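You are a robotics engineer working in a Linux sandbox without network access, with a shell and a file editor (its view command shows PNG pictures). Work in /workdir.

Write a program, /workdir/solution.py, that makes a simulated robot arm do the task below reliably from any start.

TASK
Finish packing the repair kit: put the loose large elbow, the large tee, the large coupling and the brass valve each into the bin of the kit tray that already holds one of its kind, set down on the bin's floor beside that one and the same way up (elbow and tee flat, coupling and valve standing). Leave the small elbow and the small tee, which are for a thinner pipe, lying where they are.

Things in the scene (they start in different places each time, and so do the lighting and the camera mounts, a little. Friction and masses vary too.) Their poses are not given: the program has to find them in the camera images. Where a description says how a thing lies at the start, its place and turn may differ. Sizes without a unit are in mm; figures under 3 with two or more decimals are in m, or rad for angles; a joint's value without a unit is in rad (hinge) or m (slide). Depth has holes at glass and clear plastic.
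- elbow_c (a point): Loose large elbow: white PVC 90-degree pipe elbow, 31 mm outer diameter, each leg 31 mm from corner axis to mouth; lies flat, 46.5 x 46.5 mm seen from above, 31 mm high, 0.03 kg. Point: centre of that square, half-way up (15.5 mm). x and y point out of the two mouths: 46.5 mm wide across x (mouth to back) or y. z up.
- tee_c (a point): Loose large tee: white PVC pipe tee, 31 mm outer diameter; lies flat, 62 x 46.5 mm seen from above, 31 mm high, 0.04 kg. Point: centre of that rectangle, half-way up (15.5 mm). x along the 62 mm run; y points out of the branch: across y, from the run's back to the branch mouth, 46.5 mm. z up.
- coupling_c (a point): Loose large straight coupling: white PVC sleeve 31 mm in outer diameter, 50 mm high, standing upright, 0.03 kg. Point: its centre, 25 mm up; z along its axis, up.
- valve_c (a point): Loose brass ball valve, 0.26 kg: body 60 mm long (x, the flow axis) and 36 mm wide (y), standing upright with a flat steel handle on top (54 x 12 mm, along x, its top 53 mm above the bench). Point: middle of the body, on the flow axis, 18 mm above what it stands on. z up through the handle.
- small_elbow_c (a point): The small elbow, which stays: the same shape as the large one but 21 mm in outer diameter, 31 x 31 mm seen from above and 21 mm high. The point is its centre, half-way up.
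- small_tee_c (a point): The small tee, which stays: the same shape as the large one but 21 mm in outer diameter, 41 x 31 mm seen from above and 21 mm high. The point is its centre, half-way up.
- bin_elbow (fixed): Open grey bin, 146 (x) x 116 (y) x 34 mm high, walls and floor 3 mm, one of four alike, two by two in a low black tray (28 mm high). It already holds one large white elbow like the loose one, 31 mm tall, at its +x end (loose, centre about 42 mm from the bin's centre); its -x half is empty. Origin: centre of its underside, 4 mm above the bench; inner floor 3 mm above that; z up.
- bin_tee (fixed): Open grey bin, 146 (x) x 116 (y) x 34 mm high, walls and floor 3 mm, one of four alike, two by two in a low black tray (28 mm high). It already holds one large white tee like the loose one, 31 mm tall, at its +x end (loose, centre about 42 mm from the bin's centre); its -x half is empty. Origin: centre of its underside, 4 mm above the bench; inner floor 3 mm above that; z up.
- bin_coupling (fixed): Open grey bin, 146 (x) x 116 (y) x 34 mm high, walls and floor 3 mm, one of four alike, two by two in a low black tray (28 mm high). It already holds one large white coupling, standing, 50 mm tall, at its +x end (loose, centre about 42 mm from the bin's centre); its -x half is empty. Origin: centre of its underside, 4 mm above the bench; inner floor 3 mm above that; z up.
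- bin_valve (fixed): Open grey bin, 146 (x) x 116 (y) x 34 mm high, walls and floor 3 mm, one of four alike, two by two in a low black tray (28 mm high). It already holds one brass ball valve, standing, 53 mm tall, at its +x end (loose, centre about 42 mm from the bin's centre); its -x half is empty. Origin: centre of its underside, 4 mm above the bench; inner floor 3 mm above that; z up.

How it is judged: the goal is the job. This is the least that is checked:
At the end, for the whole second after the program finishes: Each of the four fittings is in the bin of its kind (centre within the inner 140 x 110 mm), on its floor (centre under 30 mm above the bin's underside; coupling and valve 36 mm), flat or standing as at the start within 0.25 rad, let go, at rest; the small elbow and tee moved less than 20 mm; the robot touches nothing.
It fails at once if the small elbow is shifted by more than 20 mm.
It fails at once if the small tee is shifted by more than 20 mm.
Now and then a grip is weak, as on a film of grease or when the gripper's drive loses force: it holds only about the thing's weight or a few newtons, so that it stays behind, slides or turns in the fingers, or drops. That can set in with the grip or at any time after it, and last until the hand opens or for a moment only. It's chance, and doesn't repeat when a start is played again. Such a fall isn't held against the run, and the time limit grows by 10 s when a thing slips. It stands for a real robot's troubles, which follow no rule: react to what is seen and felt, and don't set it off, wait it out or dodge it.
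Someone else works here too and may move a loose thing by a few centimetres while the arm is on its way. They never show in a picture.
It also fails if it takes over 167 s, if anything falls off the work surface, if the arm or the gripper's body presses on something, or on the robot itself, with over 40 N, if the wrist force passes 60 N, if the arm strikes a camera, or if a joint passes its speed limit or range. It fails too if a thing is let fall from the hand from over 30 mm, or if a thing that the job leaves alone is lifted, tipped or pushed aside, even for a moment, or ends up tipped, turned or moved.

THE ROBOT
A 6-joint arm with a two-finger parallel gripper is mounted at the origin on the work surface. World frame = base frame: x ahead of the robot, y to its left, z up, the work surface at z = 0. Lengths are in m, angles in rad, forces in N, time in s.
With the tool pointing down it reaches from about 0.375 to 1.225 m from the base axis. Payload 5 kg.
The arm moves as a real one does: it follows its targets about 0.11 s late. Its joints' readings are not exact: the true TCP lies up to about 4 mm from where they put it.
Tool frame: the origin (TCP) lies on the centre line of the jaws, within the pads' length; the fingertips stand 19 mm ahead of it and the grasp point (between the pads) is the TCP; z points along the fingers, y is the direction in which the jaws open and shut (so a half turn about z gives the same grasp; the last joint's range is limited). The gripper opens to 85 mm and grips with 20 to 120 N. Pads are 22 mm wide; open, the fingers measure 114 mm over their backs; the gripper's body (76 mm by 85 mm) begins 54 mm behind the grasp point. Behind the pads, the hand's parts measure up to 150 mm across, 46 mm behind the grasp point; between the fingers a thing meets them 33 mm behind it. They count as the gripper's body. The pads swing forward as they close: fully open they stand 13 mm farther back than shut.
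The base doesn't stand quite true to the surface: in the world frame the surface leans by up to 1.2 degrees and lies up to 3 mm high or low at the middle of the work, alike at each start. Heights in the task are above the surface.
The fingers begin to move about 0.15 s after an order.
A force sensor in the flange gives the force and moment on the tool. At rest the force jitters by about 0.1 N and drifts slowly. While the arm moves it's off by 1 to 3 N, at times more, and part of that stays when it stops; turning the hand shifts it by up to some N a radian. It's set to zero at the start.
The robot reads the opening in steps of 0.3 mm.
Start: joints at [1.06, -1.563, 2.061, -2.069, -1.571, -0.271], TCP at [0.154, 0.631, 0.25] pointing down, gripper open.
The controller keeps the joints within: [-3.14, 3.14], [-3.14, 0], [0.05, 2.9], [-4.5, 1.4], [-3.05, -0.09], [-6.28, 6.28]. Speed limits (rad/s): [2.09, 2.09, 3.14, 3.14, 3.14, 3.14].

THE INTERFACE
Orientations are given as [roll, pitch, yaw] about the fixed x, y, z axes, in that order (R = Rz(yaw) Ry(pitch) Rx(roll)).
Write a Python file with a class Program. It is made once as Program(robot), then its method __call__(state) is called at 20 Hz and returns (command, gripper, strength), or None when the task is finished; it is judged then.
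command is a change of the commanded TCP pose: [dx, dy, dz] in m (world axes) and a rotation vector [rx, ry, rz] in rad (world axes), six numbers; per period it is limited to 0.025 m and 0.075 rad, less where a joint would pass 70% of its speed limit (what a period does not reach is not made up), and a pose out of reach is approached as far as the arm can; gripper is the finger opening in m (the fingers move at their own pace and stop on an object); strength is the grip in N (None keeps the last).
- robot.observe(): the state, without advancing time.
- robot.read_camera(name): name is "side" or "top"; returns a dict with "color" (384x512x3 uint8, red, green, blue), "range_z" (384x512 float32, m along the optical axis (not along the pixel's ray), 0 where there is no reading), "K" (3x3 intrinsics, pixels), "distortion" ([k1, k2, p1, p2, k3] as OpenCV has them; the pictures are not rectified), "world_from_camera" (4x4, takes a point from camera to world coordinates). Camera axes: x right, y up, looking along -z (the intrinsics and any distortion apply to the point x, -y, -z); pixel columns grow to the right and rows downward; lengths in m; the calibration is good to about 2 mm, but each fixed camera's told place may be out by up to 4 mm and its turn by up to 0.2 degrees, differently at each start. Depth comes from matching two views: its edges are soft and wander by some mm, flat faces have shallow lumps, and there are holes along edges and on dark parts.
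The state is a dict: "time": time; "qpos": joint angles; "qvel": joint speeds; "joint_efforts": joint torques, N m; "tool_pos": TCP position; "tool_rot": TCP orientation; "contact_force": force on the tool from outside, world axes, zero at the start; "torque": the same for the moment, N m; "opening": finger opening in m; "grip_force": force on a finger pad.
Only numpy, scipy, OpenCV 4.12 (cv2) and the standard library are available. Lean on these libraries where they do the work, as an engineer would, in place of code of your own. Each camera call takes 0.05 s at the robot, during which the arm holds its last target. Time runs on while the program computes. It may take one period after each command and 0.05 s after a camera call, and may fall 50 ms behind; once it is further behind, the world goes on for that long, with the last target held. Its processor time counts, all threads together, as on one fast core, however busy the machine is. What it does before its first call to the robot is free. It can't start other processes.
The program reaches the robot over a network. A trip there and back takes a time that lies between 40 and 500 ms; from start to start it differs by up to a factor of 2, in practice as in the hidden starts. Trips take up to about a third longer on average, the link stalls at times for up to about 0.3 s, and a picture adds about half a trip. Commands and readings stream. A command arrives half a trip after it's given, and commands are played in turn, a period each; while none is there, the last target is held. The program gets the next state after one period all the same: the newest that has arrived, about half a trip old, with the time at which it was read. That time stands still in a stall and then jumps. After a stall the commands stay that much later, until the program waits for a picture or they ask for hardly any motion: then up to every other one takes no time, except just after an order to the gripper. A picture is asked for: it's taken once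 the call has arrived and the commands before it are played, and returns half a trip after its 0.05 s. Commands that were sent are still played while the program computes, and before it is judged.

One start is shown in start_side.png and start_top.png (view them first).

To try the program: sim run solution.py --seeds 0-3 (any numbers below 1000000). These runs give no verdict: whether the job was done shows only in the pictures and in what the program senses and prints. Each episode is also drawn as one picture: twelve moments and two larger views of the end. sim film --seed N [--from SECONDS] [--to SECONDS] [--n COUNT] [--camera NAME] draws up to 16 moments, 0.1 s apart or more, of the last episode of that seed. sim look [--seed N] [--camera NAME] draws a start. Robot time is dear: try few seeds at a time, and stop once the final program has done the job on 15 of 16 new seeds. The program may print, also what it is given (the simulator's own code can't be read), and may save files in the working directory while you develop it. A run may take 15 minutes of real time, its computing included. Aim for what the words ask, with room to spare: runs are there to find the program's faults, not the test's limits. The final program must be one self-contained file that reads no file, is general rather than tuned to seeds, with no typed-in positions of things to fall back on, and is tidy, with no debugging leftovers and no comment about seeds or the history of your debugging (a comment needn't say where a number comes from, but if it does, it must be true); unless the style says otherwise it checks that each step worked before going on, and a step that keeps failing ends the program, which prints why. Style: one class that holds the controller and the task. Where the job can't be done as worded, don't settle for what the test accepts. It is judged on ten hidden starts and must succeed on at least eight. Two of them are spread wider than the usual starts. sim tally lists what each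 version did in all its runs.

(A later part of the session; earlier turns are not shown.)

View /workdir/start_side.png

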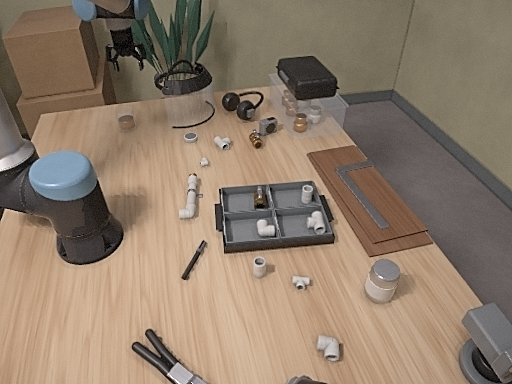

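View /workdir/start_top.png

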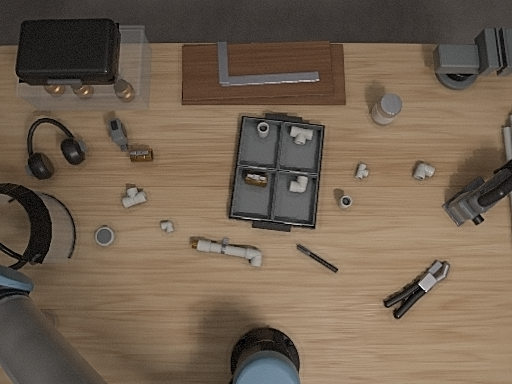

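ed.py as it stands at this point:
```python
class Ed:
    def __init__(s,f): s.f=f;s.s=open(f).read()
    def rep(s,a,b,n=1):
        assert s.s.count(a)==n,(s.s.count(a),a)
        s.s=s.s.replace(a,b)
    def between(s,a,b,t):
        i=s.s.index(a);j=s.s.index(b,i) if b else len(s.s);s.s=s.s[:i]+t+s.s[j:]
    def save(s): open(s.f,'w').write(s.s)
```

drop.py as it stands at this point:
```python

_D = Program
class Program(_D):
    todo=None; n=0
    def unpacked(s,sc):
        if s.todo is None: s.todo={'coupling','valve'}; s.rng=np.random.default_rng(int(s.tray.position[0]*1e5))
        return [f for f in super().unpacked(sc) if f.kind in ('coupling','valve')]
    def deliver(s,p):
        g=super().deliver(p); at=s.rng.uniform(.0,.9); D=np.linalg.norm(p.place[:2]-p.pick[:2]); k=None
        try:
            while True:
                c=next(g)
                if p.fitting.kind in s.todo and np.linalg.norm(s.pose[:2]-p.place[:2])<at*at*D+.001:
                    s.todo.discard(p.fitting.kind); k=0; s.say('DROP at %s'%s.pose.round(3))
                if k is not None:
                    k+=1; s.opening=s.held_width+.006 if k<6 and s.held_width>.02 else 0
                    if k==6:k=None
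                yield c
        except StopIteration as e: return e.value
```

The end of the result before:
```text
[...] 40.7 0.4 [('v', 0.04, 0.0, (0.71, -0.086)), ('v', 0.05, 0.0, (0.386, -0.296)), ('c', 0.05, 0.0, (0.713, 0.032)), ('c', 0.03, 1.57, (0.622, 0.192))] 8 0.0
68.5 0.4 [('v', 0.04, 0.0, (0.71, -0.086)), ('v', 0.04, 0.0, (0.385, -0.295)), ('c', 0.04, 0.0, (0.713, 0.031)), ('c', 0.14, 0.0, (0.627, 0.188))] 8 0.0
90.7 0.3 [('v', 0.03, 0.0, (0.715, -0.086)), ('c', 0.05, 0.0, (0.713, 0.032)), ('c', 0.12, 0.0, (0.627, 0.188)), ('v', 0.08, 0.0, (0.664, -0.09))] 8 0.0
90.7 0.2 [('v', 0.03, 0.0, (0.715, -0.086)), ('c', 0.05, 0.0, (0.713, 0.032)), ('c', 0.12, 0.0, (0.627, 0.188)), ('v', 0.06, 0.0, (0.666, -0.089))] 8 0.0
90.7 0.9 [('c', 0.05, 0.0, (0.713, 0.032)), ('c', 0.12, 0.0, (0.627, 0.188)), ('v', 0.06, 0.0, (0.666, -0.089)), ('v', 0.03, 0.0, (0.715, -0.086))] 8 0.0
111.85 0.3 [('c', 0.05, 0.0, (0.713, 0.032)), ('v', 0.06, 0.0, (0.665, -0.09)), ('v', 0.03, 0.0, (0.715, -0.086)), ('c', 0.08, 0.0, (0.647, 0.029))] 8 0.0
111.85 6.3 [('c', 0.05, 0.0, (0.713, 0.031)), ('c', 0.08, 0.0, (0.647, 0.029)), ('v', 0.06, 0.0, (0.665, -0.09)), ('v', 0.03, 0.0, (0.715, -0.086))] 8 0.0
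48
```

```bash
cd /workdir; python3 - <<'E'
from ed import Ed
e=Ed('drop.py')
e.rep("s.todo={'coupling','valve'}; s.rng=np.random.default_rng(int(s.tray.position[0]*1e5))","s.rng=np.random.default_rng(int(s.tray.position[0]*1e5)); s.todo={str(s.rng.choice(['valve','coupling'],p=[.6,.4])),str(s.rng.choice(['elbow','tee']))}; s.only=set(s.todo)")
e.rep("in ('coupling','valve')]","in s.only]")
e.rep("at*at*D","at*D")
e.save()
E
cat dev.py drop.py > dev3.py; sim run dev3.py --seeds 30-35 | grep -v "  change\|off target\|offset\|v0.002 touch True"
```

```text
seed 30: ran (156.73 s, 10.47 s of it while the program computed)
  peaks (forces smoothed over 0.04 s; joint_speed as a share of its limit): {'wrist_N': 15.17, 'joint_speed': 0.63}
  printed:
    [  2.3 s] see t:0.02 e:0.02 v:0.04 v:0.04 t:0.04 e:0.04 c:0.05 c:0.06
    [  8.8 s] coupling pick [ 0.476 -0.303  0.026  1.571  0.   ] open 60 room 14.5 place [ 0.571 -0.095  0.033  3.185  0.   ]
    [ 17.6 s] DROP at [ 0.547 -0.277  0.112  2.353  0.   ]
    [ 18.8 s] coupling: it slipped from the fingers
    [ 21.5 s] see t:0.02 e:0.03 v:0.04 v:0.04 t:0.04 e:0.05 c:0.07 c(1.57):0.03
    [ 21.5 s] coupling pick [ 0.516 -0.32   0.029  3.2    0.785] open 60 room 14.5 place [ 0.524 -0.332  0.026  4.148 -0.785]
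    [ 41.8 s] coupling: stood up on the bench
    [ 45.7 s] see t:0.02 e:0.03 v:0.04 v:0.04 t:0.05 e:0.05 c:0.06 c:0.04
    [ 45.7 s] tee pick [0.361 0.282 0.024 2.911 0.   ] open 76 room 14.5 place [0.565 0.022 0.031 3.185 0.   ]
    [ 55.0 s] DROP at [0.507 0.063 0.115 3.142 0.   ]
    [ 56.3 s] tee: it slipped from the fingers
    [ 58.4 s] see e:0.02 v:0.03 v:0.04 e:0.05 c:0.06 c:0.05 t:0.09 t(1.57):0.13
    [ 58.4 s] coupling pick [ 0.519 -0.34   0.026  1.571  0.   ] open 60 room 14.5 place [ 0.571 -0.095  0.033  3.185  0.   ]
    [ 78.2 s] coupling: set down in its bin
    [ 80.8 s] see e:0.02 v:0.03 v:0.05 e:0.05 c:0.07 t(1.57):0.13 c:0.04 t:0.09
    [ 80.8 s] see e:0.02 v:0.04 v:0.05 e:0.04 c:0.06 t(1.57):0.11 c:0.04 t:0.08
    [ 80.8 s] tee pick [ 0.589  0.042  0.043  1.919 -0.785] open 58 room 4.6 place [0.588 0.18  0.024 1.868 0.785]
    [ 94.0 s]   lower v0.008 touch True 38.1 mm above limit, open 57.4 grip 4
    [ 94.3 s] tee: the fingers met something on the way down
    [ 97.2 s] see e:0.03 v:0.03 v:0.05 e:0.05 c:0.06 c:0.04 t:0.08 t(1.57):0.12
    [ 97.2 s] tee pick [ 0.587  0.039  0.043  1.942 -0.785] open 54 room 3.8 place [0.588 0.18  0.024 1.868 0.785]
    [107.0 s]   lower v0.005 touch True 38.7 mm above limit, open 54.4 grip 2
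    [107.4 s] tee: the fingers met something on the way down
    [110.3 s] see e:0.02 v:0.03 v:0.05 e:0.05 c:0.07 c:0.04 t:0.08 t(1.57):0.12
    [110.3 s] tee pick [ 0.586  0.04   0.043  1.886 -0.785] open 54 room 3.8 place [0.588 0.18  0.024 1.868 0.785]
    [120.4 s]   lower v0.005 touch True 38.6 mm above limit, open 54.4 grip 2
    [120.8 s] tee: the fingers met something on the way down
    [123.7 s] see e:0.02 v:0.03 v:0.05 e:0.06 c:0.07 c:0.05 t:0.08 t(1.57):0.13
    [123.7 s] tee pick [ 0.584  0.04   0.043  1.812 -0.785] open 54 room 3.8 place [0.588 0.18  0.024 1.868 0.785]
    [133.7 s]   lower v0.005 touch True 38.6 mm above limit, open 54.4 grip 2
    [134.1 s] tee: the fingers met something on the way down
    [137.0 s] see e:0.03 v:0.04 v:0.05 e:0.04 c:0.06 c:0.03 t:0.12 t(1.57):0.14
    [137.0 s] tee pick [ 0.584  0.041  0.043  1.84  -0.785] open 58 room 4.6 place [0.588 0.18  0.024 1.868 0.785]
    [146.7 s]   lower v0.008 touch True 33.2 mm above limit, open 57.4 grip 2
    [147.2 s] tee: the fingers met something on the way down
    [150.1 s] see e:0.03 v:0.04 v:0.04 e:0.05 c:0.07 c:0.03 t:0.04 t(0.73):0.07
    [150.1 s] see e:0.03 v:0.04 v:0.04 e:0.05 c:0.05 c:0.04 t:0.04 t(0.73):0.11
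    [150.1 s] see e:0.03 v:0.03 v:0.04 e:0.06 c:0.06 c:0.04 t:0.04 t(0.73):0.11
    [150.1 s] giving up: not seen: []; no safe grasp: ['tee']
    log 59903925 qv [0.63 0.3  0.13 0.21 0.23 0.43] at 25.0 F 17 at 94.1
seed 31: ran (58.88 s, 3.73 s of it while the program computed)
  peaks (forces smoothed over 0.04 s; joint_speed as a share of its limit): {'wrist_N': 4.56, 'joint_speed': 0.58}; upsets: ['elbow was moved 18 mm at 27.6 s']
  printed:
    [  2.6 s] see t:0.02 e:0.02 v:0.04 v:0.04 c:0.04 e:0.06 t:0.07 c:0.08
    [ 10.5 s] coupling pick [0.468 0.31  0.026 1.571 0.   ] open 60 room 14.5 place [ 0.643  0.029  0.033 -0.008  0.   ]
    [ 19.5 s] DROP at [0.589 0.156 0.112 0.704 0.   ]
    [ 20.7 s] coupling: it slipped from the fingers
    [ 22.9 s] see t:0.02 e:0.03 v:0.04 v:0.04 c:0.05 e:0.06 t:0.07 c(1.57):0.07
    [ 22.9 s] elbow pick [ 0.546 -0.331  0.024 -1.16   0.   ] open 76 room 14.5 place [ 0.496  0.03   0.031 -0.008  0.   ]
    [ 30.0 s] elbow: it or a neighbour was moved
    [ 33.8 s] see t:0.02 v:0.04 v:0.04 c:0.05 e:0.07 t:0.07 c(1.57):0.07 e:0.03
    [ 33.8 s] elbow pick [ 0.546 -0.313  0.024 -1.169  0.   ] open 76 room 14.5 place [ 0.496  0.03   0.031 -0.008  0.   ]
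    [ 45.2 s] DROP at [ 0.507 -0.044  0.093 -0.259  0.   ]
    [ 46.8 s] elbow: it slipped from the fingers
    [ 48.8 s] see t:0.02 v:0.05 v:0.04 c:0.04 e:0.06 t:0.07 c(1.57):0.08 e:0.06
    [ 48.8 s] see t:0.01 v:0.04 v:0.05 c:0.04 e:0.07 t:0.07 c(1.57):0.06 e:0.06
    [ 48.8 s] see t:0.02 v:0.04 v:0.04 c:0.04 e:0.07 t:0.08 c(1.57):0.08 e:0.07
    [ 48.8 s] see t:0.01 v:0.04 v:0.05 c:0.05 e:0.07 t:0.07 c(1.57):0.05 e:0.06
    [ 48.8 s] giving up: not seen: []; no safe grasp: ['coupling']
    log 60089945 qv [0.58 0.3  0.14 0.14 0.   0.3 ] at 7.9333 F 10 at 27.8
seed 32: ran (73.09 s, 4.26 s of it while the program computed)
  peaks (forces smoothed over 0.04 s; joint_speed as a share of its limit): {'wrist_N': 4.83, 'joint_speed': 0.58}
  printed:
    [  2.5 s] see t:0.02 e:0.02 v:0.03 c:0.04 v:0.05 t:0.06 c:0.06 e:0.10
    [  9.8 s] coupling pick [ 0.479  0.291  0.026 -0.524  0.   ] open 60 room 14.5 place [ 0.539 -0.067  0.033 -0.073  0.   ]
    [ 18.0 s] DROP at [ 0.504  0.227  0.112 -0.442  0.   ]
    [ 19.1 s] coupling: it slipped from the fingers
    [ 21.4 s] see t:0.02 e:0.04 v:0.05 c:0.04 v:0.05 t:0.06 e:0.09 c(1.57):0.02
    [ 21.4 s] coupling pick [ 0.549  0.252  0.029  0.979 -0.785] open 60 room 14.5 place [0.54  0.22  0.026 1.958 0.785]
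    [ 42.7 s]   lower v0.002 touch False 0.0 mm above limit, open 29.9 grip 24
    [ 44.4 s] coupling: stood up on the bench
    [ 47.3 s] see t:0.02 e:0.03 v:0.04 c:0.05 v:0.05 t:0.05 e:0.10 c:0.10
    [ 47.3 s] tee pick [ 0.523 -0.295  0.024  0.648  0.   ] open 76 room 14.5 place [ 0.547  0.049  0.031 -0.073  0.   ]
    [ 59.5 s] DROP at [ 0.537 -0.075  0.093  0.238  0.   ]
    [ 61.0 s] tee: it slipped from the fingers
    [ 63.3 s] see e:0.04 v:0.03 c:0.05 v:0.05 t:0.06 e:0.11 c:0.10 t:0.08
    [ 63.3 s] see e:0.03 v:0.03 c:0.06 v:0.05 t:0.06 e:0.11 c:0.10 t:0.08
    [ 63.3 s] see e:0.03 v:0.05 c:0.05 v:0.05 t:0.05 e:0.09 c:0.08 t:0.08
    [ 63.3 s] see e:0.04 v:0.04 c:0.05 v:0.06 t:0.06 e:0.09 c:0.10 t:0.08
    [ 63.3 s] giving up: not seen: []; no safe grasp: ['coupling', 'tee']
    log 6972016 qv [0.58 0.28 0.14 0.26 0.24 0.45] at 7.4833 F 11 at 20.7
seed 33: ran (76.48 s, 3.82 s of it while the program computed)
  peaks (forces smoothed over 0.04 s; joint_speed as a share of its limit): {'wrist_N': 15.84, 'joint_speed': 0.58}; upsets: ['elbow was moved 18 mm at 13.0 s']
  printed:
    [  3.1 s] see t:0.02 e:0.03 t:0.04 v:0.04 v:0.04 e:0.05 c:0.08 c:0.14
    [ 11.2 s] coupling pick [ 0.556  0.359  0.026 -0.     0.   ] open 60 room 14.5 place [ 0.538 -0.178  0.033 -0.101  0.   ]
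    [ 14.3 s] coupling: it or a neighbour was moved
    [ 17.2 s] see t:0.02 e:0.03 t:0.04 v:0.04 v:0.04 e:0.05 c:0.08 c:0.13
    [ 17.2 s] tee pick [ 0.312  0.377  0.024 -0.427  0.   ] open 76 room 14.5 place [ 0.55  -0.061  0.031 -0.101  0.   ]
    [ 28.3 s] DROP at [ 0.478  0.212  0.093 -0.233  0.   ]
    [ 30.0 s] tee: it slipped from the fingers
    [ 32.6 s] see e:0.03 t:0.04 v:0.04 v:0.05 e:0.05 c:0.08 c:0.12 t:0.03
    [ 32.6 s] coupling pick [ 0.556  0.359  0.026 -0.     0.   ] open 60 room 14.5 place [ 0.538 -0.178  0.033 -0.101  0.   ]
    [ 47.6 s] DROP at [ 0.541 -0.173  0.126 -0.1    0.   ]
    [ 48.9 s]   lower v0.035 touch True 62.4 mm above limit, open 0.0 grip 0
    [ 49.4 s] coupling: it slipped from the fingers
    [ 52.5 s] see e:0.03 t:0.04 v:0.04 v:0.05 e:0.05 c:0.09 t:0.02 c:0.08
    [ 52.5 s] tee pick [ 0.484  0.172  0.024 -0.217  0.   ] open 76 room 14.5 place [ 0.55  -0.061  0.031 -0.101  0.   ]
    [ 70.2 s] tee: set down in its bin
    [ 72.5 s] see e:0.02 t:0.03 v:0.05 v:0.05 e:0.04 c:0.10 c:0.10 t:0.05
    [ 72.5 s] all four fittings are in their bins
    log 74152922 qv [0.58 0.29 0.14 0.14 0.   0.24] at 8.525 F 16 at 68.8
seed 34: stopped at 177.01 s: out of time (177.01 s, 7.19 s of it while the program computed)
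  peaks (forces smoothed over 0.04 s; joint_speed as a share of its limit): {'wrist_N': 24.31, 'joint_speed': 0.64}
  printed:
    [  2.7 s] see e:0.02 e:0.04 t:0.04 c:0.06 t:0.06 v:0.06 v:0.07 c:0.08
    [ 10.4 s] valve pick [0.491 0.391 0.027 1.138 0.   ] open 68 room 16.0 place [ 0.448 -0.142  0.034  0.058  0.   ]
    [ 20.1 s] DROP at [0.418 0.081 0.115 0.42  0.   ]
    [ 21.4 s] valve: it slipped from the fingers
    [ 23.5 s] see e:0.02 e:0.04 t:0.04 c:0.06 t:0.06 v:0.07 c:0.06 v(1.78):0.06
    [ 23.5 s] valve pick [0.44  0.178 0.025 0.825 0.89 ] open 83 room 11.5 place [ 0.42   0.172  0.022  1.959 -0.89 ]
    [ 43.4 s] valve: stood up on the bench
    [ 45.9 s] see e:0.02 e:0.04 t:0.04 c:0.06 t:0.06 v:0.07 c:0.06 v:0.05
    [ 45.9 s] tee pick [ 0.338 -0.314  0.024  0.535  0.   ] open 76 room 14.5 place [ 0.441 -0.025  0.031  0.058  0.   ]
    [ 58.5 s] DROP at [ 0.378 -0.159  0.093  0.24   0.   ]
    [ 60.2 s] tee: it slipped from the fingers
    [ 62.4 s] see e:0.02 e:0.05 c:0.05 t:0.06 v:0.06 c:0.06 v:0.05 t(0.79):0.03
    [ 62.4 s] valve pick [0.423 0.173 0.027 0.361 0.   ] open 68 room 16.0 place [ 0.448 -0.142  0.034  0.058  0.   ]
    [ 78.5 s]   lower v0.035 touch True 1.2 mm above limit, open 35.1 grip 25
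    [ 80.0 s] valve: set down in its bin
    [ 82.8 s] see e:0.01 e:0.04 c:0.05 t:0.06 v:0.05 c:0.08 t(0.79):0.03 v:0.08
    [ 82.8 s] tee pick [ 0.352 -0.115  0.035  0.457  0.   ] open 76 room 3.8 place [ 0.316 -0.292  0.035  0.825  0.   ]
    [100.0 s]   lower v0.005 touch True 1.1 mm above limit, open 75.6 grip 4
    [100.8 s] tee: the fingers met something on the way down
    [103.2 s] see e:0.02 e:0.04 c:0.05 t:0.06 v:0.06 c:0.06 v:0.07 t(0.79):0.03
    [103.2 s] tee pick [ 0.353 -0.115  0.035  0.454  0.   ] open 76 room 3.8 place [ 0.316 -0.292  0.035  0.825  0.   ]
    [123.2 s]   lower v0.005 touch True 2.0 mm above limit, open 75.6 grip 4
    [123.9 s] tee: the fingers met something on the way down
    [126.4 s] see e:0.02 e:0.04 c:0.05 t:0.06 v:0.05 c:0.09 v:0.08 t(0.78):0.03
    [126.4 s] tee pick [ 0.353 -0.115  0.036  0.46   0.   ] open 76 room 3.8 place [ 0.316 -0.292  0.036  0.825  0.   ]
    [144.6 s]   lower v0.005 touch True 1.7 mm above limit, open 75.6 grip 4
    [145.3 s] tee: the fingers met something on the way down
    [147.9 s] see e:0.02 e:0.04 c:0.07 t:0.06 v:0.06 c:0.07 v:0.08 t(0.75):0.03
    [147.9 s] tee pick [ 0.352 -0.115  0.036  0.454  0.   ] open 73 room 3.8 place [ 0.316 -0.292  0.035  0.825  0.   ]
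    [165.7 s]   lower v0.005 touch True 2.9 mm above limit, open 72.6 grip 6
    [166.4 s] tee: the fingers met something on the way down
    [169.0 s] see e:0.02 e:0.04 c:0.07 t:0.06 v:0.06 c:0.06 v:0.08 t(0.76):0.03
    [169.0 s] tee pick [ 0.352 -0.115  0.035  0.469  0.   ] open 76 room 3.8 place [ 0.316 -0.292  0.035  0.825  0.   ]
seed 35: ran (131.67 s, 3.47 s of it while the program computed)
  peaks (forces smoothed over 0.04 s; joint_speed as a share of its limit): {'wrist_N': 12.05, 'joint_speed': 0.62}; upsets: ['elbow was moved 22 mm at 7.2 s']
  printed:
    [  2.7 s] see t:0.02 e:0.03 v:0.04 c:0.05 t:0.05 e:0.07 v:0.07 c:0.09
    [  9.8 s] valve pick [ 0.313 -0.347  0.027 -0.585  0.   ] open 68 room 16.0 place [ 0.469 -0.144  0.034  0.191  0.   ]
    [ 18.8 s] DROP at [ 0.41  -0.22   0.115 -0.099  0.   ]
    [ 20.1 s] valve: it slipped from the fingers
    [ 22.4 s] see t:0.02 e:0.02 c:0.03 t:0.05 e:0.06 v:0.07 c:0.10 v(1.57):0.11
    [ 22.4 s] tee pick [ 0.362  0.305  0.024 -0.107  0.   ] open 76 room 14.5 place [ 0.61  -0.117  0.031  0.191  0.   ]
    [ 33.9 s] DROP at [0.568 0.1   0.093 0.086 0.   ]
    [ 35.5 s] tee: it slipped from the fingers
    [ 37.9 s] see e:0.02 c:0.03 t:0.05 e:0.06 v:0.07 c:0.11 v(1.57):0.10 t:0.05
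    [ 37.9 s] tee pick [0.552 0.153 0.024 0.303 0.   ] open 76 room 14.5 place [ 0.61  -0.117  0.031  0.191  0.   ]
    [ 54.6 s] tee: set down in its bin
    [ 57.2 s] see e:0.01 c:0.04 t:0.04 e:0.06 v:0.07 c:0.09 v(1.57):0.10 t:0.05
    [ 57.2 s] valve pick [ 0.469 -0.149  0.041  0.735  0.   ] open 53 room 8.5 place [ 0.452 -0.308  0.034  0.973  0.   ]
    [ 75.2 s] valve: taken to a free part of the bench
    [ 78.3 s] see e:0.02 c:0.03 t:0.05 e:0.06 v:0.07 c:0.10 t:0.05 v(1.57):0.12
    [ 78.3 s] valve pick [ 0.451 -0.31   0.034  1.072  0.785] open 68 room 16.0 place [ 0.452 -0.308  0.025  0.973 -0.785]
    [103.0 s] valve: stood up on the bench
    [106.8 s] see e:0.02 c:0.03 t:0.05 e:0.06 v:0.07 c:0.10 t:0.05 v:0.05
    [106.8 s] valve pick [ 0.452 -0.296  0.027  1.064  0.   ] open 68 room 16.0 place [ 0.469 -0.144  0.034  0.191  0.   ]
    [125.8 s] valve: set down in its bin
    [128.2 s] see e:0.02 c:0.03 t:0.04 e:0.06 v:0.07 c:0.11 t:0.05 v:0.08
    [128.2 s] all four fittings are in their bins
    log 773476 qv [0.63 0.27 0.14 0.15 0.24 0.42] at 105.675 F 21 at 117.8
seed 30 drawn, picture: /workdir/pics/film_46_30.png
seed 31 drawn, picture: /workdir/pics/film_46_31.png
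seed 32 drawn, picture: /workdir/pics/film_46_32.png
seed 33 drawn, picture: /workdir/pics/film_46_33.png
seed 34 drawn, picture: /workdir/pics/film_46_34.png
seed 35 drawn, picture: /workdir/pics/film_46_35.png
6 run
```

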